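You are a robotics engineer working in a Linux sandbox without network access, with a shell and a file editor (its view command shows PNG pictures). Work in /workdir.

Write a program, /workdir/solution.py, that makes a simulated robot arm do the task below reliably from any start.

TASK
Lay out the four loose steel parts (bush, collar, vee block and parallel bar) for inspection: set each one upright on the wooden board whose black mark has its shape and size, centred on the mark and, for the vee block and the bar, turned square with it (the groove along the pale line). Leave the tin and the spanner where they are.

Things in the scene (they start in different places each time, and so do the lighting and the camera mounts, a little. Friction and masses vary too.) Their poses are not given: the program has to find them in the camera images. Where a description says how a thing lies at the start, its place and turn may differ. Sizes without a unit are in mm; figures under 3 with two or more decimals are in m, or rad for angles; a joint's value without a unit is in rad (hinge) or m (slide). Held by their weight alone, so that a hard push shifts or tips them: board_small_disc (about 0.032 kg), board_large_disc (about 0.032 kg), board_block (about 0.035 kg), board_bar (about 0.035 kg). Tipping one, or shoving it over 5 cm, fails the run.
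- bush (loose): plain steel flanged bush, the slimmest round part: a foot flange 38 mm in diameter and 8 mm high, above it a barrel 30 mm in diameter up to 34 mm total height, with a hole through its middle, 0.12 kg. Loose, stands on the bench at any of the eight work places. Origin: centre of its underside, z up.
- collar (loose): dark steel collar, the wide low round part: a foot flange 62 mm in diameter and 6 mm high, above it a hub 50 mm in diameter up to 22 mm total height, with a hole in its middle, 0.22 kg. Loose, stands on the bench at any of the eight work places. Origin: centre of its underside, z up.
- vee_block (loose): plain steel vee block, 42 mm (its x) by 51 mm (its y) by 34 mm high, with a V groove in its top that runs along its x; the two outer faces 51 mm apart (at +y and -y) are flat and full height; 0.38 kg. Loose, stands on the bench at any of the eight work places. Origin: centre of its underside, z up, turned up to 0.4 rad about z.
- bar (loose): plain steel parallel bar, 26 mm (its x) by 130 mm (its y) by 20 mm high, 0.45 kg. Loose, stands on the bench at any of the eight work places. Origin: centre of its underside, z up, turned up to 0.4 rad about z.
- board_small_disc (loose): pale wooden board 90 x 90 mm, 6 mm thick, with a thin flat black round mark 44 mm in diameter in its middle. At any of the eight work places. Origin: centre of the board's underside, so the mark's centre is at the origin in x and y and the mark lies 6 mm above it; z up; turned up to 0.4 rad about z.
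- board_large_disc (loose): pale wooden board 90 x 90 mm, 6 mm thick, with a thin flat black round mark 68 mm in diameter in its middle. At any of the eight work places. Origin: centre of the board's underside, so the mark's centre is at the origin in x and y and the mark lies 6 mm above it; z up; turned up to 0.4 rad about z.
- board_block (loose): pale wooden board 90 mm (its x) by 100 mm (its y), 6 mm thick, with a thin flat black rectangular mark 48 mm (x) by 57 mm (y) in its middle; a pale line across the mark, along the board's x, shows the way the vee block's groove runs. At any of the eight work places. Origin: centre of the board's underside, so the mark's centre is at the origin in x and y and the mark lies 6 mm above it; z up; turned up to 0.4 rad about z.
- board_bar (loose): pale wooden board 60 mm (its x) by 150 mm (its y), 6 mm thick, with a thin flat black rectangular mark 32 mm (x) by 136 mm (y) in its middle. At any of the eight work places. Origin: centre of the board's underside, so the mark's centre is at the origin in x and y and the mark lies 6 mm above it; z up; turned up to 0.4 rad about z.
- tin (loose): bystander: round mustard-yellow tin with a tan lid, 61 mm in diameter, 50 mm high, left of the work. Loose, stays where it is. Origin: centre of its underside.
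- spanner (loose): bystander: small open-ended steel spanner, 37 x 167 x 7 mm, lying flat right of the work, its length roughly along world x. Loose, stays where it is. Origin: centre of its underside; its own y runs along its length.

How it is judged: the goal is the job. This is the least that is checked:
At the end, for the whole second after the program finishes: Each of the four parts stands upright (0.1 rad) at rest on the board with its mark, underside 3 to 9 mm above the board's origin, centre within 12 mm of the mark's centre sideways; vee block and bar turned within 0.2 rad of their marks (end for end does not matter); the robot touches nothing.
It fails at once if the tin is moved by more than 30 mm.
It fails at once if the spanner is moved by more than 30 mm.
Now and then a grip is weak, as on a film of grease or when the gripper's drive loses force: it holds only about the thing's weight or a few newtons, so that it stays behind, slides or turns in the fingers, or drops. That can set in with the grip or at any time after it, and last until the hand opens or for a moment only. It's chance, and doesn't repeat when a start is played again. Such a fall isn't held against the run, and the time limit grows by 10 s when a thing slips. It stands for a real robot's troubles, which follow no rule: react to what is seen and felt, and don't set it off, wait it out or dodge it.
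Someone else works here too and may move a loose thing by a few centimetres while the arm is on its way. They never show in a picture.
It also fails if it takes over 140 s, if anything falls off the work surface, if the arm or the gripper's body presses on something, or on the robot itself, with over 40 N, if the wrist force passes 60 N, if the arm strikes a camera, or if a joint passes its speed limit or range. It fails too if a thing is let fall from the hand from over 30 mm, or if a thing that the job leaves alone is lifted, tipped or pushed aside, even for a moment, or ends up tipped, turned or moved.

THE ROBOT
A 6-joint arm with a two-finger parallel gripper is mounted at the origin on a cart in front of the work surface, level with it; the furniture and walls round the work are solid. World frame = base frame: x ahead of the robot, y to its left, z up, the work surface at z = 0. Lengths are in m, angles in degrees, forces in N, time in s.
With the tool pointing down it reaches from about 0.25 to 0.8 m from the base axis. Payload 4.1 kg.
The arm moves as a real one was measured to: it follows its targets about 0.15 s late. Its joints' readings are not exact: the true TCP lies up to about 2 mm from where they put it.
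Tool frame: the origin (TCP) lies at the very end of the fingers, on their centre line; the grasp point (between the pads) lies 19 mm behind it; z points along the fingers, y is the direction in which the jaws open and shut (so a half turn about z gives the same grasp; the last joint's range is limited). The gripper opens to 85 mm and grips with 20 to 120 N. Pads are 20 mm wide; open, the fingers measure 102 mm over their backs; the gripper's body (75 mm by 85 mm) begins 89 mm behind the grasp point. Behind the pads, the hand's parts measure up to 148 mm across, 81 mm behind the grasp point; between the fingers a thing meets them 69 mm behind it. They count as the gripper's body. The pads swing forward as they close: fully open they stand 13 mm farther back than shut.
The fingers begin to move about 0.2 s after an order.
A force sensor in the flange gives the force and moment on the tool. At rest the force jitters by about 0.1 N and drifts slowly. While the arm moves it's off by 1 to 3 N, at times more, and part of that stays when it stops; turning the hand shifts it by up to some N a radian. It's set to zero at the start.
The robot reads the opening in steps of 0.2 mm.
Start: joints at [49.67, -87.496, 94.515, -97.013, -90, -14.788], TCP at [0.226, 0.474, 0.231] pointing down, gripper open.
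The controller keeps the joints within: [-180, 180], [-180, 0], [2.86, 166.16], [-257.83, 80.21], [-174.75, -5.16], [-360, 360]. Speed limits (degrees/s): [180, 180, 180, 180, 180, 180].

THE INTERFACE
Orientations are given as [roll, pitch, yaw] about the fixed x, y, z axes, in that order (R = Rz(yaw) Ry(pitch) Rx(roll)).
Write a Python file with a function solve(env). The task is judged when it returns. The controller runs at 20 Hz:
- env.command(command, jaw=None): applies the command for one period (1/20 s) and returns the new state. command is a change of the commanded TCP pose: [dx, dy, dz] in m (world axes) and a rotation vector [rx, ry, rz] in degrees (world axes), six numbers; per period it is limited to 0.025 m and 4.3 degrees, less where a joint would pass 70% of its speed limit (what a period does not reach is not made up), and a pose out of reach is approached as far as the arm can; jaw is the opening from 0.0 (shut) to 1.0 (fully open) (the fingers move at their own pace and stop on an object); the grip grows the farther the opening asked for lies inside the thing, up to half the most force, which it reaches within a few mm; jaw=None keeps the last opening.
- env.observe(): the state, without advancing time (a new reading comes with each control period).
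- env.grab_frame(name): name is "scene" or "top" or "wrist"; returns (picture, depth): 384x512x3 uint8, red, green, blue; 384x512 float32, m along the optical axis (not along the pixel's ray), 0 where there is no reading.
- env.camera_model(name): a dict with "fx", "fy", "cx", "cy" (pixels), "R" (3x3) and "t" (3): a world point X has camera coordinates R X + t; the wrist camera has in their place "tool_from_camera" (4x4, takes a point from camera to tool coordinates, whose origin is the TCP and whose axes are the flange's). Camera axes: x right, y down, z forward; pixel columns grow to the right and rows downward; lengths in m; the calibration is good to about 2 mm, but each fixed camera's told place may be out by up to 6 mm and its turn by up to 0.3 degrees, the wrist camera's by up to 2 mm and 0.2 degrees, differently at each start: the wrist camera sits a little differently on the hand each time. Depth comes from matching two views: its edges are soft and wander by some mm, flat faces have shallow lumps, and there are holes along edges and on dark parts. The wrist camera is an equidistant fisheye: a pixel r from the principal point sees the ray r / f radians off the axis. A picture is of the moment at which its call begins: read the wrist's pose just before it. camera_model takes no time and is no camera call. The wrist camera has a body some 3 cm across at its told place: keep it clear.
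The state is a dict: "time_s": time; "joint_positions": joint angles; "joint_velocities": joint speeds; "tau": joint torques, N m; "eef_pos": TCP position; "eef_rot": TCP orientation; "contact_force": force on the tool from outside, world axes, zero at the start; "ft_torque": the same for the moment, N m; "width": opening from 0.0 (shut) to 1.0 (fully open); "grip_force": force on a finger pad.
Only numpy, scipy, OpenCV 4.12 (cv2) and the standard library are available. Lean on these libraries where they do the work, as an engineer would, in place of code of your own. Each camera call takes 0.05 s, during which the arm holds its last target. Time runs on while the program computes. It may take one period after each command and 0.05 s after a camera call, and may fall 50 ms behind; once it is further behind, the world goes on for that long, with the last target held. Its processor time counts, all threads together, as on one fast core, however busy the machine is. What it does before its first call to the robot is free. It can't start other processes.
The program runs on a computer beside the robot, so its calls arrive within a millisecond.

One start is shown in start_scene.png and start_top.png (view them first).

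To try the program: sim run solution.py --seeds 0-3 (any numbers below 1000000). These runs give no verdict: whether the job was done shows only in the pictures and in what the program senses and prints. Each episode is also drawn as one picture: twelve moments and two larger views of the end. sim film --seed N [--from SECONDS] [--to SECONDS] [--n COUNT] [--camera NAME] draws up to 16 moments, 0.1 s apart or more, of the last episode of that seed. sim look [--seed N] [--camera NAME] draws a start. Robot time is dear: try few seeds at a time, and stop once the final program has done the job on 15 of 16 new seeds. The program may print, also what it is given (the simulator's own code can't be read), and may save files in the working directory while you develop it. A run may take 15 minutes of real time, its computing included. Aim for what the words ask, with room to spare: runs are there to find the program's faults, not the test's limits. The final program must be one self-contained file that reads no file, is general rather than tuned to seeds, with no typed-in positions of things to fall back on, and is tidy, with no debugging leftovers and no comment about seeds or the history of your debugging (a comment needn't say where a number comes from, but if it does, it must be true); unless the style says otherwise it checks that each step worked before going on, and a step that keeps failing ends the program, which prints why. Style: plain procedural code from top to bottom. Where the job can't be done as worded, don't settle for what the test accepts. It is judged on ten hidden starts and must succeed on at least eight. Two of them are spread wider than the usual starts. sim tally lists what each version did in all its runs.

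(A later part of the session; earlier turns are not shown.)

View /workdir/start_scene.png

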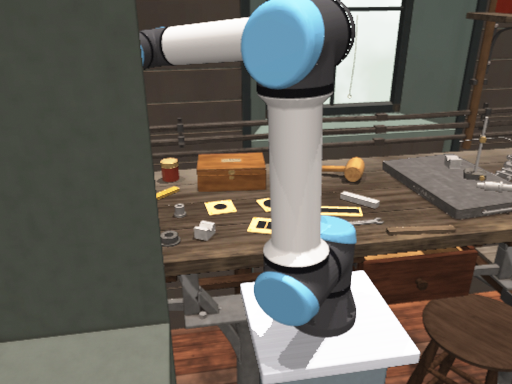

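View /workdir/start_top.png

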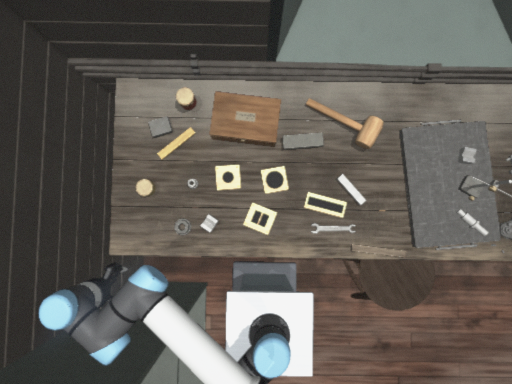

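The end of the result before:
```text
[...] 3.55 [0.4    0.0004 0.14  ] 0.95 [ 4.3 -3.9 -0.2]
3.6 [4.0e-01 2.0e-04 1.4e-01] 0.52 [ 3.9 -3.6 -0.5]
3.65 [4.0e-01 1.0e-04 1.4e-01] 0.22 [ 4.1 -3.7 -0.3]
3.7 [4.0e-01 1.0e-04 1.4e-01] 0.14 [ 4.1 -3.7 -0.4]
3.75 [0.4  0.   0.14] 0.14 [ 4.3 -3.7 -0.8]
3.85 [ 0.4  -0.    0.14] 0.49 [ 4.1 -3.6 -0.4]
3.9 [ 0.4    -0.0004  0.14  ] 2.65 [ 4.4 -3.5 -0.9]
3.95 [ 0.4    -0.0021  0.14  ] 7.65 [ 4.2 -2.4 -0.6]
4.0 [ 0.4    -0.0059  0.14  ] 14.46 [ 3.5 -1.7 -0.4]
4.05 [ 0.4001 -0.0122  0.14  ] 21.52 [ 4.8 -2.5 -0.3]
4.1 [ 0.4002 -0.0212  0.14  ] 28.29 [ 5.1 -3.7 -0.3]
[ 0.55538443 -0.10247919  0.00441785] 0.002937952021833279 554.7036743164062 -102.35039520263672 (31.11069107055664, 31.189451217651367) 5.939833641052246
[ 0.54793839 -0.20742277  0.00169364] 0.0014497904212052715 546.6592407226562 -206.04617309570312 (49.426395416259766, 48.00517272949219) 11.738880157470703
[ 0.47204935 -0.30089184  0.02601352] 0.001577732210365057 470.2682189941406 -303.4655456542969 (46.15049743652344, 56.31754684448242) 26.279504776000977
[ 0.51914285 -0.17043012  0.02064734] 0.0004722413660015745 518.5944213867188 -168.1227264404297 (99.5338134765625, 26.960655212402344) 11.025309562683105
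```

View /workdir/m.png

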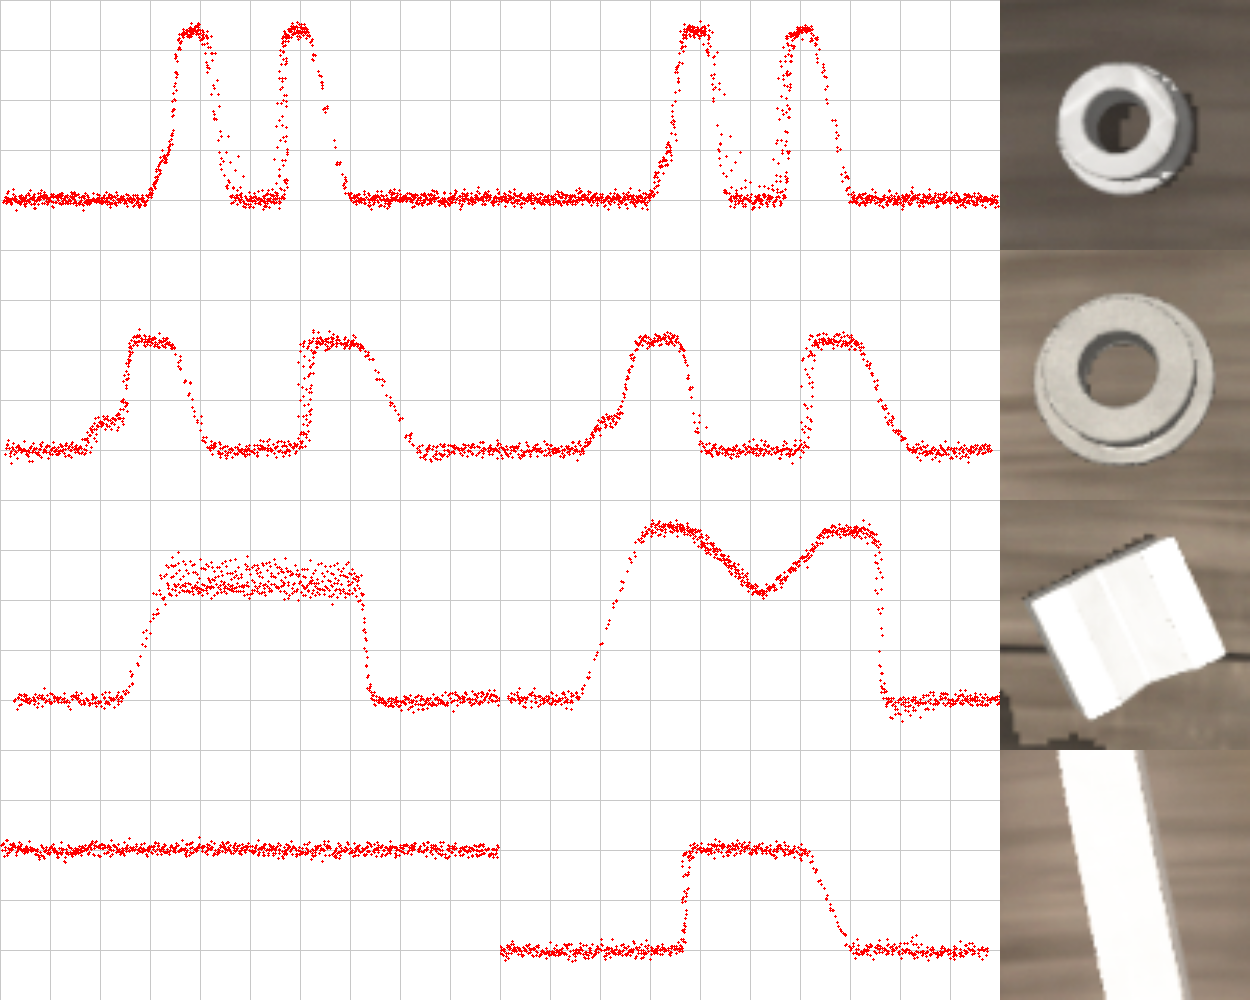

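```bash
cd /workdir; cat > solution.py <<'E'
"""Lay out four steel parts on the boards that carry their marks.

The top camera tells the boards apart. Everything else is measured in the wrist
camera's depth: before each grip, in the hand, and after each release.

Lengths are in m, angles in degrees. A thing's pose is a 4x4 matrix whose origin is
the centre of its underside. A hand pose is [x, y, z, yaw, pitch], pointing straight
down at pitch 0.
"""
from collections import namedtuple

import cv2
import numpy as np
from scipy.optimize import least_squares
from scipy.spatial.transform import Rotation

# Top face (x by y, with a hole or groove `gap` wide), its height, and the foot's size.
Shape = namedtuple("Shape", "x y height round gap foot")
SHAPES = {
    "bush": Shape(0.030, 0.030, 0.034, True, 0.016, 0.038),
    "collar": Shape(0.050, 0.050, 0.022, True, 0.025, 0.062),
    "vee_block": Shape(0.042, 0.051, 0.034, False, 0.020, 0.066),
    "bar": Shape(0.026, 0.130, 0.020, False, 0.0, 0.133),
    "board_small_disc": Shape(0.090, 0.090, 0.006, False, 0.0, 0.127),
    "board_large_disc": Shape(0.090, 0.090, 0.006, False, 0.0, 0.127),
    "board_block": Shape(0.090, 0.100, 0.006, False, 0.0, 0.135),
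    "board_bar": Shape(0.060, 0.150, 0.006, False, 0.0, 0.162),
}
MARKS = {
    "board_small_disc": Shape(0.044, 0.044, 0.0, True, 0.0, 0.0),
    "board_large_disc": Shape(0.068, 0.068, 0.0, True, 0.0, 0.0),
    "board_block": Shape(0.048, 0.057, 0.0, False, 0.004, 0.0),
    "board_bar": Shape(0.032, 0.136, 0.0, False, 0.0, 0.0),
}
BOARD_OF = {"bush": "board_small_disc", "collar": "board_large_disc",
            "vee_block": "board_block", "bar": "board_bar"}
BOARD_HEIGHT = 0.006

# Ways to grip: (hand's yaw relative to the part, width across the jaws, dislike).
GRIPS = {
    "bush": [(turn, 0.030, 0) for turn in range(0, 180, 15)],
    "collar": [(turn, 0.050, 0) for turn in range(0, 180, 15)],
    "vee_block": [(0, 0.051, 0), (90, 0.042, 200)],
    "bar": [(90, 0.026, 0)],
}
# Height of the fingertips above the part's underside; it clears the flanges.
TIP_HEIGHT = {"bush": 0.0115, "collar": 0.0095, "vee_block": 0.006, "bar": 0.005}
Grasp = namedtuple("Grasp", "hand width opening")

PERIOD = 0.05
FULL_OPENING = 0.085
HOVER = 0.075            # TCP height for looking and for travelling empty
TRAVEL_SPEED, CARRY_SPEED, TURN_SPEED = 0.35, 0.22, 70.0
SWEEP = [(0.46, y, 0.24, 0.0, 0.0) for y in (0.28, 0.02, -0.24)]
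RELIEF = 0.006           # only this much of a thing, from its top down, is fitted
CELL = 0.002
MAP_X, MAP_Y = np.arange(0.24, 0.84, CELL), np.arange(-0.60, 0.64, CELL)
GOOD_OFFSET, GOOD_TURN, GOOD_TILT = 0.004, 3.0, 4.5
MAX_TRIES = 5
LAST_START = 126.0       # no transfer is begun after this time


# ---------------------------------------------------------------- geometry

def make_pose(position, angles):
    pose = np.eye(4)
    pose[:3, :3] = Rotation.from_euler("xyz", angles, degrees=True).as_matrix()
    pose[:3, 3] = position
    return pose


def into_frame(pose, points):
    return (points - pose[:3, 3]) @ pose[:3, :3]


def yaw_of(pose):
    return np.degrees(np.arctan2(pose[1, 0], pose[0, 0]))


def tilt_of(pose):
    return np.degrees(np.arccos(min(pose[2, 2], 1.0)))


def fold(angle):
    """The same direction, end for end, within a quarter turn of zero."""
    return (angle + 90.0) % 180.0 - 90.0


def turned(x, y, yaw):
    """Coordinates of (x, y) in axes turned by yaw."""
    c, s = np.cos(np.radians(yaw)), np.sin(np.radians(yaw))
    return c * x + s * y, c * y - s * x


def outline(shape, x, y):
    """Signed distance to the edge of a shape's top face, negative on the face."""
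    if shape.round:
        inner = np.hypot(x, y)
        outer = inner - shape.x / 2
    else:
        inner = np.abs(y)
        outer = np.maximum(np.abs(x) - shape.x / 2, inner - shape.y / 2)
    return np.maximum(outer, shape.gap / 2 - inner) if shape.gap else outer


def footprint(shape, x, y):
    """Signed distance to the edge of the area that a thing stands on."""
    if shape.round:
        return np.hypot(x, y) - shape.foot / 2
    return outline(shape._replace(gap=0.0), x, y)


def map_window(centre, radius):
    """Slices of the map round a point, and their cells' offsets from that point."""
    rows = slice(*np.searchsorted(MAP_X, [centre[0] - radius, centre[0] + radius]))
    cols = slice(*np.searchsorted(MAP_Y, [centre[1] - radius, centre[1] + radius]))
    x, y = np.meshgrid(MAP_X[rows] - centre[0], MAP_Y[cols] - centre[1], indexing="ij")
    return (rows, cols), x, y


def template_grid(shape):
    cells = int((shape.foot / 2 + 0.008) / CELL)
    return np.mgrid[-cells:cells + 1, -cells:cells + 1] * CELL


# ---------------------------------------------------------------- motion

def hand_now(env):
    state = env.observe()
    return np.array([*state["eef_pos"], state["eef_rot"][2], state["eef_rot"][1]])


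def hand_matrix(hand):
    return make_pose(hand[:3], [180.0, hand[4], hand[3]])


def opening_now(env):
    return env.observe()["width"] * FULL_OPENING


def settle(env):
    for step in range(30):
        state = env.command([0.0] * 6)
        if step >= 2 and np.abs(state["joint_velocities"]).max() < 1.0:
            return


def move(env, waypoints, speed=TRAVEL_SPEED, opening=None, stop=None):
    """Glide through hand poses and come to rest. False if stop(state) cut it short."""
    path = np.array([hand_now(env), *waypoints], float)
    legs = np.diff(path, axis=0)
    times = np.maximum(np.linalg.norm(legs[:, :3], axis=1) / speed,
                       np.linalg.norm(legs[:, 3:], axis=1) / TURN_SPEED)
    knots = np.concatenate([[0.0], np.cumsum(times + 1e-6)])
    pace = np.convolve(np.ones(int(knots[-1] / PERIOD) + 1), np.ones(7 if knots[-1] > 0.2 else 3))
    jaw = None if opening is None else opening / FULL_OPENING
    last = make_pose(path[0, :3], env.observe()["eef_rot"])
    finished = True
    for moment in np.cumsum(pace) / pace.sum() * knots[-1]:
        target = hand_matrix([np.interp(moment, knots, column) for column in path.T])
        turn = Rotation.from_matrix(target[:3, :3] @ last[:3, :3].T).as_rotvec(degrees=True)
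        state = env.command([*(target[:3, 3] - last[:3, 3]), *turn], jaw)
        last = target
        if stop is not None and stop(state):
            finished = False
            break
    settle(env)
    return finished


def move_to_height(env, z, speed=0.2, stop=None):
    hand = hand_now(env)
    hand[2] = z
    return move(env, [hand], speed, stop=stop)


def lower_to(env, z, speed, force):
    """Go straight down to z. False if something pushes back by more than `force`."""
    resting = env.observe()["contact_force"][2]
    return move_to_height(env, z, speed, lambda state: state["contact_force"][2] - resting > force)


def set_jaws(env, opening):
    """Order an opening and wait until the fingers stand still."""
    widths = []
    while len(widths) < 7 or (np.ptp(widths[-3:]) > 0.003 and len(widths) < 50):
        widths.append(env.command([0.0] * 6, min(opening / FULL_OPENING, 1.0))["width"])


def travel(env, heights, hand, opening):
    """Take the empty hand to a pose, above everything that stands on the way."""
    start = hand_now(env)
    line = np.linspace(start[:2], hand[:2], 60)
    safe = max(HOVER, heights_along(grown(heights, 0.05), line).max() + 0.02)
    if start[2] < safe - 0.004:
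        move_to_height(env, safe)
    goal = np.array([hand[0], hand[1], max(hand[2], safe), hand[3], hand[4]])
    move(env, [goal], opening=opening)
    if np.abs((hand_now(env) - goal) / [0.002, 0.002, 0.002, 1.0, 1.0]).max() > 1:
        move(env, [goal])


# ---------------------------------------------------------------- seeing

def find_boards(env):
    """Rough pose of each board whose mark is recognised in the top picture."""
    picture, _ = env.grab_frame("top")
    camera = env.camera_model("top")
    x, y = np.meshgrid(MAP_X, MAP_Y, indexing="ij")
    seen = np.dstack([x, y, np.full_like(x, BOARD_HEIGHT)]) @ camera["R"].T + camera["t"]
    u = camera["fx"] * seen[..., 0] / seen[..., 2] + camera["cx"]
    v = camera["fy"] * seen[..., 1] / seen[..., 2] + camera["cy"]
    plan = cv2.remap(picture[..., 0], np.float32(u), np.float32(v), cv2.INTER_LINEAR)
    boards = {}
    for name, mark in MARKS.items():
        best = 0.6
        for yaw in range(-90, 90, 6):
            gx, gy = turned(*template_grid(SHAPES[name]), yaw)
            pale = (outline(SHAPES[name], gx, gy) < 0) & (outline(mark, gx, gy) > 0)
            template = cv2.blur(np.uint8(pale) * 255, (3, 3))
            scores = cv2.matchTemplate(plan, template, cv2.TM_CCOEFF_NORMED)
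            _, score, _, (col, row) = cv2.minMaxLoc(scores)
            if score > best:
                best, half = score, len(template) // 2
                boards[name] = make_pose([MAP_X[row + half], MAP_Y[col + half], 0], [0, 0, yaw])
    return boards


def look(env, heights=None):
    """World points from the wrist camera, levelled on the bench, without the gripper.

    If a height map is passed, the flat surfaces in view are entered in it.
    """
    state = env.observe()
    _, depth = env.grab_frame("wrist")
    camera = env.camera_model("wrist")
    v, u = np.indices(depth.shape, dtype=np.float32)
    a, b = (u - camera["cx"]) / camera["fx"], (v - camera["cy"]) / camera["fy"]
    angle = np.hypot(a, b) + 1e-9
    spread = np.tan(angle) / angle * depth
    mount = camera["tool_from_camera"]
    in_tool = np.dstack([a * spread, b * spread, depth]) @ mount[:3, :3].T + mount[:3, 3]

    x, y, z = np.moveaxis(in_tool, 2, 0)
    half = state["width"] * FULL_OPENING / 2
    fingers = (np.abs(x) < 0.016) & (np.abs(y) > half + 0.002) & (np.abs(y) < half + 0.03) & (z < 0.002)
    gripper = (depth > 0) & (fingers | ((z < -0.045) & (x < 0.05)))
    usable = (depth > 0) & (cv2.dilate(np.uint8(gripper), np.ones((9, 9), np.uint8)) == 0)

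    tool = make_pose(state["eef_pos"], state["eef_rot"])
    points = in_tool[usable] @ tool[:3, :3].T + tool[:3, 3]
    bench = points[np.abs(points[:, 2]) < 0.01][::20]
    if len(bench) > 100:
        plane = np.array([0.0, 0.0, np.percentile(bench[:, 2], 35)])
        terms = np.column_stack([bench[:, :2], np.ones(len(bench))])
        for _ in range(3):
            flat = np.abs(terms @ plane - bench[:, 2]) < 0.002
            plane = np.linalg.lstsq(terms[flat], bench[flat, 2], rcond=None)[0]
        points[:, 2] -= points[:, :2] @ plane[:2] + plane[2]

    if heights is not None:
        ranges = cv2.medianBlur(np.float32(depth / np.cos(angle)), 3)
        step = cv2.morphologyEx(ranges, cv2.MORPH_GRADIENT, np.ones((3, 3), np.uint8))
        smooth = (step < 5 * ranges / camera["fx"])[usable]
        fresh = rasterise(points[smooth])
        np.copyto(heights, fresh, where=~np.isnan(fresh))
    return points


def rasterise(points):
    """Mean height of the points in each map cell, NaN where there are none."""
    row = np.rint((points[:, 0] - MAP_X[0]) / CELL).astype(int)
    col = np.rint((points[:, 1] - MAP_Y[0]) / CELL).astype(int)
    inside = (row >= 0) & (row < len(MAP_X)) & (col >= 0) & (col < len(MAP_Y))
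    cell, size = (row * len(MAP_Y) + col)[inside], len(MAP_X) * len(MAP_Y)
    count = np.bincount(cell, minlength=size)
    total = np.bincount(cell, points[inside, 2], minlength=size)
    return np.float32(np.where(count, total / np.maximum(count, 1), np.nan)).reshape(len(MAP_X), -1)


def misfit(shape, pose, points):
    """How far each point lies above the top relief of a shape at a pose."""
    x, y, z = into_frame(pose, points).T
    model = -RELIEF / 2 * (1 + np.tanh(outline(shape, x, y) / 0.0015))
    return np.clip(z - shape.height, -RELIEF, RELIEF) - model


def fit(shape, guess, points):
    """Refine a pose. Returns it with the share of the points that agree with it."""
    x, y, z = into_frame(guess, points).T
    near = (outline(shape, x, y) < 0.007) & (z < shape.height + (0.004 if shape.height < 0.01 else 0.02))
    points = points[near][::1 + near.sum() // 2500]
    if len(points) < 100:
        return guess, 0.0
    to_top = make_pose([0, 0, shape.height], [0, 0, 0])
    top, from_top = guess @ to_top, np.linalg.inv(to_top)
    stiffness = np.array([0.01, 0.01, 0.01, 0.3, 0.3, 5.0 if shape.round else 0.01])

    def moved(change):
        return top @ make_pose(change[:3] / 1000, change[3:]) @ from_top

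    def errors(change):
        return np.concatenate([1000 * misfit(shape, moved(change), points), stiffness * change])

    result = least_squares(errors, np.zeros(6), loss="soft_l1", ftol=1e-3, max_nfev=20)
    pose = moved(result.x)
    agrees = np.abs(misfit(shape, pose, points)) < 0.0025
    face = outline(shape, *into_frame(pose, points).T[:2]) < -0.001
    if min(face.sum(), (~face).sum()) < 30:
        return pose, 0.0
    return pose, min(agrees[face].mean(), agrees[~face].mean())


def locate(name, points, centre, radius):
    """Pose of a thing standing within `radius` of `centre`, and its quality (0 to 1)."""
    shape = SHAPES[name]
    window, x, y = map_window(centre, radius + shape.foot / 2 + 0.01)
    level = rasterise(points)[window]
    if name in MARKS:
        evidence = np.float32(np.abs(level - shape.height) < 0.003) - (level < 0.003)
    else:
        evidence = (np.float32(np.abs(level - shape.height - 0.004) < 0.008)
                    - (level < shape.height - 0.004))
    candidates = []
    for yaw in [0] if shape.round else range(-90, 90, 6):
        edge = outline(shape, *turned(*template_grid(shape), yaw))
        face, rim = edge < 0, (edge > 0) & (edge < 0.008)
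        kernel = np.float32(face / face.sum() - rim / rim.sum()) / 2
        scores = cv2.filter2D(evidence, -1, kernel, borderType=cv2.BORDER_CONSTANT)
        scores[np.hypot(x, y) > radius] = 0
        cell = np.unravel_index(scores.argmax(), scores.shape)
        candidates.append((scores[cell], yaw, x[cell], y[cell], face))
    score, yaw, dx, dy, face = max(candidates, key=lambda candidate: candidate[0])
    if score < 0.25:
        return None, 0.0
    on_face = (outline(shape, *turned(x - dx, y - dy, yaw)) < 0) & (evidence > 0)
    base = np.median(level[on_face]) - shape.height
    pose, quality = fit(shape, make_pose([centre[0] + dx, centre[1] + dy, base], [0, 0, yaw]), points)
    print("   locate", name, round(score, 2), round(quality, 2), pose[:3, 3].round(4), round(yaw_of(pose), 1), round(tilt_of(pose), 1))  # DBG
    return (pose, quality * score) if quality > 0.7 else (None, 0.0)


def update(poses, name, points, radius=0.06):
    """Look for a thing round its last known place and note where it is now."""
    pose, _ = locate(name, points, poses[name][:2, 3], radius)
    if pose is not None:
        poses[name] = pose
    return pose is not None


def survey(env, heights, poses, names):
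    """Sweep the bench, map it and note the named parts. Returns those not found."""
    best = dict.fromkeys(names, 0.0)
    for view in sorted(SWEEP, key=lambda view: -view[1] * np.sign(hand_now(env)[1])):
        travel(env, heights, view, FULL_OPENING)
        points = look(env, heights)
        for name in names:
            pose, quality = locate(name, points, (view[0] + 0.04, view[1]), 0.28)
            if quality > best[name]:
                best[name], poses[name] = quality, pose
    return [name for name in names if best[name] == 0.0]


def find_in_hand(env, name, grip, points):
    """Pose of the held part, which may have slid or swung from `grip`; None if unseen."""
    shape, tool = SHAPES[name], hand_matrix(hand_now(env))
    x, y, z = into_frame(tool, points).T
    points = points[(np.abs(x) < shape.foot / 2 + 0.03) & (np.abs(y) < opening_now(env) / 2 + 0.01)]
    sample = points[::1 + len(points) // 1500]
    pads = make_pose([0, 0, -0.008], [0, 0, 0])

    def support(pose):
        on_face = outline(shape, *into_frame(pose, sample).T[:2]) < 0
        return np.sum(np.abs(misfit(shape, pose, sample)[on_face]) < 0.002)

    guesses = [tool @ pads @ make_pose([0, 0, slide], [0, swing, 0]) @ np.linalg.inv(pads) @ grip
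               for slide in np.arange(-0.003, 0.028, 0.003) for swing in range(-40, 41, 5)]
    pose, quality = fit(shape, max(guesses, key=support), points)
    d = np.linalg.inv(tool @ grip) @ pose  # DBG
    print("   in hand", name, round(quality, 2), (d[:3, 3] * 1000).round(1), round(yaw_of(d), 1), round(tilt_of(d), 1), env.observe()["grip_force"], opening_now(env))  # DBG
    return pose if quality > 0.6 else None


def placement_error(name, poses):
    """What is wrong with the way a part stands on its board; None if nothing is."""
    pose, board = poses[name], poses[BOARD_OF[name]]
    offset = np.linalg.norm(pose[:2, 3] - board[:2, 3])
    turn = 0.0 if SHAPES[name].round else abs(fold(yaw_of(pose) - yaw_of(board)))
    print("   error", name, round(offset * 1000, 1), round(turn, 1), round(tilt_of(pose), 1), round(pose[2, 3] * 1000, 1))  # DBG
    if offset > GOOD_OFFSET or turn > GOOD_TURN:
        return f"it is {offset * 1000:.0f} mm and {turn:.0f} degrees off its mark"
    if tilt_of(pose) > GOOD_TILT or abs(pose[2, 3] - BOARD_HEIGHT) > 0.003:
        return "it does not stand flat on its board"
    return None


# ---------------------------------------------------------------- planning

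def grown(heights, radius):
    """The height map with everything on it widened by `radius`."""
    size = 2 * int(radius / CELL) + 1
    disc = cv2.getStructuringElement(cv2.MORPH_ELLIPSE, (size, size))
    return cv2.dilate(cv2.medianBlur(heights, 3), disc)


def heights_along(heights, line):
    row = np.clip(np.searchsorted(MAP_X, line[:, 0]), 0, len(MAP_X) - 1)
    col = np.clip(np.searchsorted(MAP_Y, line[:, 1]), 0, len(MAP_Y) - 1)
    return heights[row, col]


def erase(heights, name, pose):
    window, x, y = map_window(pose[:2, 3], 0.09)
    heights[window][footprint(SHAPES[name], *turned(x, y, yaw_of(pose))) < 0.005] = 0.0


def room_for_hand(heights, centre, yaw, tips, opening):
    """Sideways distance from the hand to the nearest thing that it could hit."""
    window, x, y = map_window(centre, 0.11)
    level = cv2.medianBlur(heights[window], 3)
    x, y = np.abs(turned(x, y, yaw))
    room = 1.0
    # Fingertips, finger links and body: height above the tips, half sizes in x and y.
    for above, half_x, half_y in ((-0.003, 0.011, opening / 2 + 0.009),
                                  (0.025, 0.02, opening / 2 + 0.03), (0.06, 0.04, 0.074)):
        distance = np.maximum(x - half_x, y - half_y)[level > tips + above]
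        room = min(room, distance.min(initial=1.0))
    return room


def reachable_yaws(yaw, centre):
    """Hand yaws, end for end, that keep the wrist camera away from the arm."""
    bearing = np.degrees(np.arctan2(centre[1], centre[0]))
    options = fold(yaw) + np.array([-180.0, 0.0, 180.0])
    return options[(np.abs(options - bearing) < 115) & (np.abs(options) < 165)]


def pad_setback(width):
    """How far behind the TCP the fingertips stand at an opening."""
    return 0.013 * (width / FULL_OPENING) ** 3


def plan_grasp(name, pose, heights, yaw_now):
    """The handiest grasp that leaves room for the fingers; None if the part is hemmed in."""
    others = heights.copy()
    erase(others, name, pose)
    centre, base = pose[:2, 3], max(pose[2, 3], 0.0)
    if base > 0.003:
        base = max(base, BOARD_HEIGHT)
    first_yaw = yaw_now if SHAPES[name].round else yaw_of(pose)
    best, grasp = np.inf, None
    for turn, width, dislike in GRIPS[name]:
        for play, lift in ((0.022, 0.0), (0.010, 0.0), (0.022, 0.006), (0.010, 0.006)):
            tips = base + TIP_HEIGHT[name] + lift
            room = room_for_hand(others, centre, first_yaw + turn, tips, width + play)
            for yaw in reachable_yaws(first_yaw + turn, centre):
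                cost = (dislike + abs(yaw - yaw_now) + 0.3 * abs(yaw) + 1e4 * lift
                        + 4e3 * (0.022 - play) + 2e4 * max(0.008 - room, 0.0))
                if room > 0.001 and cost < best:
                    hand = np.array([*centre, tips - pad_setback(width), yaw, 0.0])
                    best, grasp = cost, Grasp(hand, width, width + play)
    return grasp


def plan_route(name, heights, start, goal):
    """A via point that keeps a carried part over bare bench where it can.

    Also returns the height of the tallest thing along that route.
    """
    wide = grown(heights, SHAPES[name].foot / 2 + 0.012)
    span = goal - start
    side = np.array([-span[1], span[0]]) / max(np.linalg.norm(span), 1e-6)
    routes = []
    for share in (0.25, 0.5, 0.75):
        for swerve in np.linspace(-0.15, 0.15, 13):
            via = start + share * span + swerve * side
            cost, tallest = 0.0, 0.0
            for a, b in ((start, via), (via, goal)):
                line = np.linspace(a, b, 40)
                level = heights_along(wide, line)
                off_bench = (heights_along(heights, line) < -0.02) | (line[:, 0] < 0.34)
                risk = 1 + (level > 0.004) + 8 * (level > 0.014) + 30 * (level > 0.045) + 30 * off_bench
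                cost += np.linalg.norm(b - a) * risk.mean()
                tallest = max(tallest, level.max())
            routes.append((cost, via, tallest))
    return min(routes, key=lambda route: route[0])[1:]


def plan_release(name, pose, board, hand, heights, opening):
    """The hand pose that stands the part, now held at `pose`, on the board's mark."""
    local_x = hand_matrix([0, 0, 0, hand[3], 0])[:3, 0]
    lean = np.degrees(np.arctan2(pose[:3, 2] @ local_x, pose[2, 2]))
    pitch = np.clip(hand[4] - lean, -35, 35) if abs(lean) > 3 else hand[4]
    centre = board[:2, 3]
    if SHAPES[name].round:
        yaws = np.concatenate([reachable_yaws(hand[3] + turn, centre) for turn in range(0, 180, 15)])
    else:
        yaws = reachable_yaws(hand[3] + yaw_of(board) - yaw_of(pose), centre)
    tips = BOARD_HEIGHT + TIP_HEIGHT[name]
    yaw = min(yaws, key=lambda yaw: abs(yaw - hand[3])
              + 2e4 * max(0.008 - room_for_hand(heights, centre, yaw, tips, opening), 0.0))
    held = into_frame(hand_matrix(hand), pose[:3, 3])
    offset = hand_matrix([0, 0, 0, yaw, pitch])[:3, :3] @ held
    return np.array([*(np.array([*centre, BOARD_HEIGHT]) - offset), yaw, pitch])


def board_is_covered(name, poses):
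    """Whether another part stands where this one is to go."""
    board = poses[BOARD_OF[name]]
    return any(footprint(SHAPES[name], *into_frame(board, poses[other][:3, 3])[:2])
               < SHAPES[other].foot / 2 for other in BOARD_OF if other != name)


def choose_part(todo, poses, heights, hand):
    """The nearest part that can be gripped and whose mark is free, else just the nearest."""
    nearest = sorted(todo, key=lambda name: np.linalg.norm(poses[name][:2, 3] - hand[:2]))
    for name in nearest:
        if not board_is_covered(name, poses) and plan_grasp(name, poses[name], heights, hand[3]):
            return name
    return nearest[0]


# ---------------------------------------------------------------- the steps
# Each returns None when it has worked, or else a few words on what went wrong.

def let_go(env):
    """Open the fingers a little and rise clear of the part."""
    set_jaws(env, opening_now(env) + 0.016)
    move_to_height(env, max(HOVER, hand_now(env)[2]))


def pick(env, name, poses, heights):
    """Centre the hand over the part, go down and grip it."""
    grasp = plan_grasp(name, poses[name], heights, hand_now(env)[3])
    for _ in range(5):
        hand = grasp.hand if grasp else [*poses[name][:2, 3], HOVER, 0.0, 0.0]
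        travel(env, heights, hand, grasp.opening if grasp else FULL_OPENING)
        points = look(env, heights)
        if not (update(poses, name, points) or update(poses, name, points, 0.15)):
            if survey(env, heights, poses, [name]):
                return "it is nowhere to be seen standing upright"
        hand = hand_now(env)
        grasp = plan_grasp(name, poses[name], heights, hand[3])
        if grasp is None:
            return "there is no room for the fingers beside it"
        if np.linalg.norm(grasp.hand[:2] - hand[:2]) < 0.006 and abs(grasp.hand[3] - hand[3]) < 6:
            break
    else:
        return "it does not hold still"

    if abs(opening_now(env) - grasp.opening) > 0.003:
        set_jaws(env, grasp.opening)
    above = grasp.hand.copy()
    above[2] = poses[name][2, 3] + SHAPES[name].height + 0.008
    move(env, [above], 0.15)
    before = poses[name][:2, 3]
    if not update(poses, name, look(env), 0.02) or np.linalg.norm(poses[name][:2, 3] - before) > 0.004:
        return "it was moved as the hand came down"
    if not lower_to(env, grasp.hand[2], 0.05, 8.0):
        move_to_height(env, HOVER)
        return "the fingers met something on the way down"
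    set_jaws(env, grasp.width - 0.010)
    print("   gripped", env.observe()["time_s"], opening_now(env), env.observe()["grip_force"], hand_now(env).round(4))  # DBG
    if abs(opening_now(env) - grasp.width) > 0.004:
        set_jaws(env, grasp.opening)
        move_to_height(env, HOVER)
        return "the fingers did not close on its faces"
    return None


def set_down(env, z):
    """Lower the held part, due to touch at hand height z, until it bears; then let go."""
    if lower_to(env, z + 0.004, 0.08, 8.0):
        touched = not lower_to(env, z - 0.002, 0.008, 3.0)  # DBG
        print("   down", touched, round((hand_now(env)[2] - z) * 1000, 1), env.observe()["contact_force"].round(1))  # DBG
    let_go(env)


def carry(env, name, poses, heights):
    """Lift the gripped part, take it to its board and stand it on the mark."""
    board_name, shape = BOARD_OF[name], SHAPES[name]
    start, width = hand_now(env), opening_now(env)
    grip = np.linalg.inv(hand_matrix(start)) @ poses[name]
    hang = start[2] - poses[name][2, 3]
    erase(heights, name, poses[name])
    release = plan_release(name, poses[name], poses[board_name], start, heights, width + 0.016)
    via, tallest = plan_route(name, heights, start[:2], release[:2])
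    # High enough for a part that slides out to come free of the fingers, not be dragged.
    z = max(shape.height + BOARD_HEIGHT + 0.006, tallest + 0.025 + hang)
    print("   route", via.round(3), round(tallest, 3), round(z, 3), release.round(3))  # DBG

    def lost(state):
        return state["width"] * FULL_OPENING < width - 0.003

    def dropped():
        print("   lost at", env.observe()["time_s"], hand_now(env).round(3))  # DBG
        poses[name] = make_pose([*hand_now(env)[:2], 0.0], [0, 0, yaw_of(hand_matrix(hand_now(env)) @ grip)])
        set_jaws(env, width + 0.022)
        move_to_height(env, max(HOVER, hand_now(env)[2]))
        return "it slipped out of the fingers"

    if not move_to_height(env, z, 0.12, lost):
        return dropped()
    pose = find_in_hand(env, name, grip, look(env))
    if lost(env.observe()):
        return dropped()
    if pose is None or pose[2, 3] < z - hang - 0.005 or tilt_of(pose) > 6:
        sunk = 0.0 if pose is None else z - hang - pose[2, 3]
        set_down(env, start[2] + sunk)
        return "it slid in the fingers as it was lifted"

    legs = np.linalg.norm([via - start[:2], release[:2] - via], axis=1)
    via_yaw = start[3] + (release[3] - start[3]) * legs[0] / max(legs.sum(), 1e-6)
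    path = [[*via, z, via_yaw, 0.0], [*release[:2], z, release[3], 0.0]]
    for _ in range(5):
        if not move(env, path, CARRY_SPEED, stop=lost):
            return dropped()
        points, hand = look(env), hand_now(env)
        pose = find_in_hand(env, name, grip, points)
        if lost(env.observe()):
            return dropped()
        if pose is None:
            pose = hand_matrix(hand) @ grip
        if not update(poses, board_name, points):
            back = hand[:2] - 0.03 * hand_matrix(hand)[:2, 0]
            path = [[*back, z, *hand[3:]]]
            continue
        release = plan_release(name, pose, poses[board_name], hand, heights, width + 0.016)
        path = [[*release[:2], max(z, release[2] + 0.015), *release[3:]]]
        if np.linalg.norm(release[:2] - hand[:2]) < 0.004 and np.abs(release[3:] - hand[3:]).max() < 4:
            break
    if not move(env, [[*release[:2], release[2] + 0.012, *release[3:]]], 0.1, stop=lost):
        return dropped()
    set_down(env, release[2])
    poses[name] = poses[board_name].copy()
    return None


def check(env, name, poses, heights):
    """Look at a part and its board together and see whether it stands on the mark."""
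    hand, centre = hand_now(env), poses[BOARD_OF[name]][:2, 3]
    yaw = min(reachable_yaws(hand[3], centre), key=lambda yaw: abs(yaw - hand[3]))
    back = centre - 0.03 * hand_matrix([0, 0, 0, yaw, 0])[:2, 0]
    travel(env, heights, [*back, 0.1, yaw, 0.0], FULL_OPENING)
    points = look(env, heights)
    if not update(poses, BOARD_OF[name], points):
        return "its board is not where it was"
    if not update(poses, name, points):
        return "it is not on its board"
    return placement_error(name, poses)


def solve(env):
    poses = find_boards(env)
    missing = [name for name in MARKS if name not in poses]
    heights = np.zeros((len(MAP_X), len(MAP_Y)), np.float32)
    missing = missing or survey(env, heights, poses, list(BOARD_OF))
    if any(name in BOARD_OF for name in missing):
        missing = survey(env, heights, poses, missing)
    if missing:
        print("Stopped: could not find", ", ".join(missing))
        return

    todo, tries = list(BOARD_OF), dict.fromkeys(BOARD_OF, 0)
    while todo:
        if env.observe()["time_s"] > LAST_START:
            print("Stopped: no time left for", ", ".join(todo))
            return
        name = choose_part(todo, poses, heights, hand_now(env))
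        tries[name] += 1
        problem = (pick(env, name, poses, heights)
                   or carry(env, name, poses, heights)
                   or check(env, name, poses, heights))
        print(f"{env.observe()['time_s']:.0f} s, {name}: {problem or 'on its mark'}")
        if problem and tries[name] >= MAX_TRIES:
            print(f"Stopped: {name} failed in {MAX_TRIES} tries")
            return
        if not problem:
            todo.remove(name)
        if not todo:
            # The parts laid out earlier may have been disturbed since.
            todo = [other for other in BOARD_OF if other != name and check(env, other, poses, heights)]
    print("All four parts stand on their marks.")
E
cat > off.py <<'E'
import pickle,time,numpy as np,cv2,solution as S,sys
cv2.setNumThreads(1)
class Env:
    def __init__(s,r): s.r=r; s.j=0
    def observe(s): return s.r['w'][s.j][0]
    def grab_frame(s,n): return s.r['top'][0] if n=='top' else s.r['w'][s.j][1]
    def camera_model(s,n): return s.r['mt'] if n=='top' else s.r['mw']
ims=[]
for i in range(4):
    e=Env(pickle.load(open(f'data/p{i}.pkl','rb')))
    t=time.process_time(); B=S.find_boards(e); print('==',i,time.process_time()-t)
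    for k,v in B.items(): print(k,v[:2,3].round(3),S.yaw_of(v))
    H=np.zeros((len(S.MAP_X),len(S.MAP_Y)),'f4')
    for j in range(3):
        e.j=j; t=time.process_time(); P=S.look(e,H); t1=time.process_time()
        for n in S.BOARD_OF: S.locate(n,P,(0.5,e.observe()['eef_pos'][1]),0.28)
        t2=time.process_time()
        for n in B: S.locate(n,P,B[n][:2,3],0.06)
        print('t',t1-t,t2-t1,time.process_time()-t2)
    t=time.process_time();S.grown(H,.05);S.grown(H,.08);print('grow',time.process_time()-t)
    ims.append(cv2.applyColorMap(np.clip((H[::-1,::-1]+.01)/.06*255,0,255).astype('uint8'),cv2.COLORMAP_JET))
cv2.imwrite('m.png',np.vstack([np.hstack(ims[:2]),np.hstack(ims[2:])]))
E
OMP_NUM_THREADS=1 python3 off.py
```

View /workdir/m.png

```text
== 0 0.483925903
board_small_disc [0.436 0.428] -24.0
board_large_disc [ 0.628 -0.254] -78.0
board_block [ 0.47  -0.242] -24.0
board_bar [0.576 0.232] -18.0
   locate bush 0.27 0.0 [0.3748 0.2542 0.0048] -0.0 57.9
   locate collar 0.76 0.91 [ 4.277e-01  7.850e-02 -1.000e-04] -0.0 0.6
   locate vee_block 0.77 0.95 [ 0.3722  0.2472 -0.0006] -10.4 0.7
   locate bar 0.82 0.9 [ 5.653e-01  8.110e-02 -1.000e-04] -5.5 0.7
   locate board_small_disc 0.9 0.97 [4.334e-01 4.260e-01 1.000e-04] -22.8 0.2
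   locate board_bar 0.82 0.96 [5.724e-01 2.296e-01 2.000e-04] -15.4 0.1
t 0.04231653700000004 0.4511073269999999 0.27506152400000006
   locate bush 0.63 0.9 [ 5.551e-01 -1.049e-01  2.000e-04] 0.0 6.1
   locate collar 0.8 0.91 [ 4.279e-01  7.820e-02 -1.000e-04] 0.0 1.0
   locate vee_block 0.58 0.78 [3.734e-01 2.464e-01 2.000e-04] -11.5 2.2
   locate bar 0.86 0.91 [ 5.655e-01  8.000e-02 -2.000e-04] -5.6 0.7
   locate board_large_disc 0.59 0.95 [ 6.249e-01 -2.577e-01  2.000e-04] -79.9 0.3
   locate board_block 0.88 0.95 [ 4.684e-01 -2.446e-01  1.000e-04] -23.0 0.1
   locate board_bar 0.75 0.96 [5.728e-01 2.256e-01 2.000e-04] -14.9 0.3
t 0.03200888799999979 0.43580181100000015 0.28727685000000003
   locate bush 0.66 0.89 [ 5.558e-01 -1.002e-01  1.000e-04] -0.0 5.7
   locate bar 0.52 0.95 [ 5.652e-01  7.890e-02 -4.000e-04] -4.1 0.7
   locate board_large_disc 0.38 0.96 [ 6.251e-01 -2.590e-01 -1.000e-04] -79.9 0.5
   locate board_block 0.95 0.99 [ 4.684e-01 -2.462e-01  1.000e-04] -23.7 0.1
t 0.030207110000000092 0.41989947999999977 0.27769766800000006
grow 0.07666541500000035
== 1 0.48148532600000005
board_small_disc [ 0.446 -0.056] -84.0
board_large_disc [0.374 0.212] -18.0
board_block [0.536 0.38 ] 0.0
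board_bar [0.534 0.188] 24.0
   locate bar 0.79 0.92 [ 3.767e-01  4.005e-01 -2.000e-04] 44.3 0.7
   locate board_small_disc 0.76 0.92 [ 4.471e-01 -5.130e-02  2.000e-04] -86.4 0.2
   locate board_large_disc 0.82 0.99 [3.772e-01 2.152e-01 3.000e-04] -15.5 0.0
   locate board_block 0.95 0.98 [5.404e-01 3.841e-01 2.000e-04] 1.0 0.1
   locate board_bar 0.88 0.99 [5.373e-01 1.919e-01 2.000e-04] 20.5 0.0
t 0.034855609999999704 0.4061332240000004 0.27783414299999976
   locate bush 0.66 0.91 [ 0.5359 -0.0658 -0.    ] 0.0 4.7
   locate collar 0.73 0.9 [ 5.456e-01 -2.075e-01  2.000e-04] -0.0 0.2
   locate vee_block 0.31 0.35 [ 0.4552 -0.2743 -0.0016] 27.5 8.0
   locate board_small_disc 0.92 0.99 [ 4.479e-01 -5.310e-02  1.000e-04] -86.7 0.1
   locate board_large_disc 0.82 0.96 [3.785e-01 2.148e-01 2.000e-04] -15.8 0.2
   locate board_bar 0.81 0.97 [5.377e-01 1.913e-01 3.000e-04] 20.7 0.0
t 0.02605503199999948 0.455459909 0.3317481830000002
   locate bush 0.64 0.87 [ 5.346e-01 -6.080e-02  5.000e-04] -0.0 6.7
   locate collar 0.84 0.9 [ 5.472e-01 -2.064e-01 -1.000e-04] 0.0 0.9
   locate vee_block 0.8 0.94 [ 4.704e-01 -3.025e-01 -3.000e-04] 26.3 1.3
   locate board_small_disc 0.87 0.97 [ 4.482e-01 -5.350e-02  1.000e-04] -86.2 0.1
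t 0.03599562600000006 0.48794030999999993 0.29423055899999984
grow 0.10326371500000064
== 2 0.551565396
board_small_disc [0.648 0.256] -18.0
board_large_disc [0.392 0.178] -18.0
board_block [ 0.584 -0.136] -18.0
board_bar [ 0.458 -0.03 ] 6.000000000000001
   locate bush 0.72 0.91 [ 4.746e-01  2.566e-01 -4.000e-04] 0.0 3.0
   locate collar 0.68 0.86 [ 5.584e-01 -1.940e-02  3.000e-04] -0.0 0.6
   locate vee_block 0.75 0.92 [5.85e-01 7.70e-02 3.00e-04] 45.1 1.2
   locate board_large_disc 0.85 0.99 [3.881e-01 1.733e-01 3.000e-04] -21.0 0.1
   locate board_block 0.37 0.9 [ 5.853e-01 -1.386e-01 -3.000e-04] 72.6 0.8
   locate board_bar 0.81 0.96 [ 4.524e-01 -3.350e-02  3.000e-04] 5.3 0.3
t 0.03572586900000019 0.4832408510000006 0.3240876789999998
   locate bush 0.51 0.7 [0.4774 0.2579 0.0011] 0.0 4.5
   locate collar 0.83 0.9 [ 5.609e-01 -1.810e-02 -1.000e-04] 0.0 0.6
   locate vee_block 0.75 0.95 [ 5.87e-01  7.93e-02 -2.00e-04] 46.0 1.0
   locate bar 0.8 0.92 [ 0.435  -0.2233 -0.    ] -4.2 0.4
   locate board_small_disc 0.47 0.94 [6.459e-01 2.497e-01 1.000e-04] -20.3 0.4
   locate board_large_disc 0.83 0.98 [3.893e-01 1.733e-01 2.000e-04] -21.0 0.0
   locate board_block 0.78 0.97 [ 5.805e-01 -1.425e-01  2.000e-04] -16.1 0.1
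   locate board_bar 0.94 0.99 [ 4.539e-01 -3.460e-02  2.000e-04] 5.9 0.2
t 0.03612175700000009 0.509649446000001 0.3452669349999997
   locate collar 0.71 0.86 [ 0.5603 -0.0163  0.0006] -0.0 0.8
   locate bar 0.87 0.92 [ 0.4356 -0.2228 -0.    ] -4.1 0.9
   locate board_block 0.77 0.98 [ 5.814e-01 -1.420e-01  2.000e-04] -16.5 0.2
   locate board_bar 0.86 0.96 [ 4.548e-01 -3.350e-02  3.000e-04] 5.7 0.2
t 0.037187375000000245 0.4808117729999992 0.3105198530000006
grow 0.10536054900000025
== 3 0.5629300319999988
board_small_disc [ 0.626 -0.254] -72.0
board_large_disc [0.378 0.19 ] -6.000000000000001
board_block [0.482 0.414] 0.0
board_bar [0.574 0.26 ] 0.0
   locate bush 0.61 0.77 [0.5342 0.0108 0.0008] 0.0 5.7
   locate collar 0.38 0.36 [0.4304 0.0069 0.0135] 0.0 5.9
   locate vee_block 0.67 0.89 [4.28e-01 7.40e-03 4.00e-04] -21.1 1.1
   locate board_large_disc 0.87 0.99 [3.847e-01 1.842e-01 3.000e-04] -4.5 0.1
   locate board_block 0.92 0.96 [4.880e-01 4.071e-01 2.000e-04] 1.6 0.0
   locate board_bar 0.86 0.97 [5.805e-01 2.524e-01 2.000e-04] -2.2 0.2
t 0.03778969300000057 0.5506285169999998 0.34994288899999937
   locate bush 0.68 0.92 [ 5.363e-01  1.500e-02 -2.000e-04] 0.0 4.7
   locate collar 0.82 0.88 [ 5.015e-01 -5.900e-02 -3.000e-04] -0.0 0.5
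   locate vee_block 0.83 0.96 [ 4.284e-01  8.400e-03 -3.000e-04] -20.2 0.3
   locate bar 0.8 0.87 [ 5.200e-01 -1.686e-01  1.000e-04] -79.1 1.9
   locate board_small_disc 0.52 0.92 [ 6.319e-01 -2.629e-01  3.000e-04] -69.8 0.1
   locate board_large_disc 0.87 0.97 [3.850e-01 1.835e-01 3.000e-04] -4.2 0.2
   locate board_bar 0.8 0.96 [5.818e-01 2.518e-01 3.000e-04] -2.4 0.3
t 0.04360405899999975 0.5199823010000006 0.3618460549999991
   locate bush 0.55 0.83 [0.5358 0.018  0.0011] -0.0 7.5
   locate collar 0.73 0.91 [ 5.011e-01 -5.730e-02  2.000e-04] -0.0 0.4
   locate vee_block 0.68 0.89 [0.428  0.0094 0.0005] -21.3 0.5
   locate bar 0.87 0.93 [ 5.212e-01 -1.668e-01  1.000e-04] -79.0 0.8
   locate board_small_disc 0.32 0.96 [ 6.331e-01 -2.649e-01 -5.000e-04] -70.2 1.3
t 0.0360366559999985 0.5465964100000011 0.3358934280000003
grow 0.09935568499999903
```

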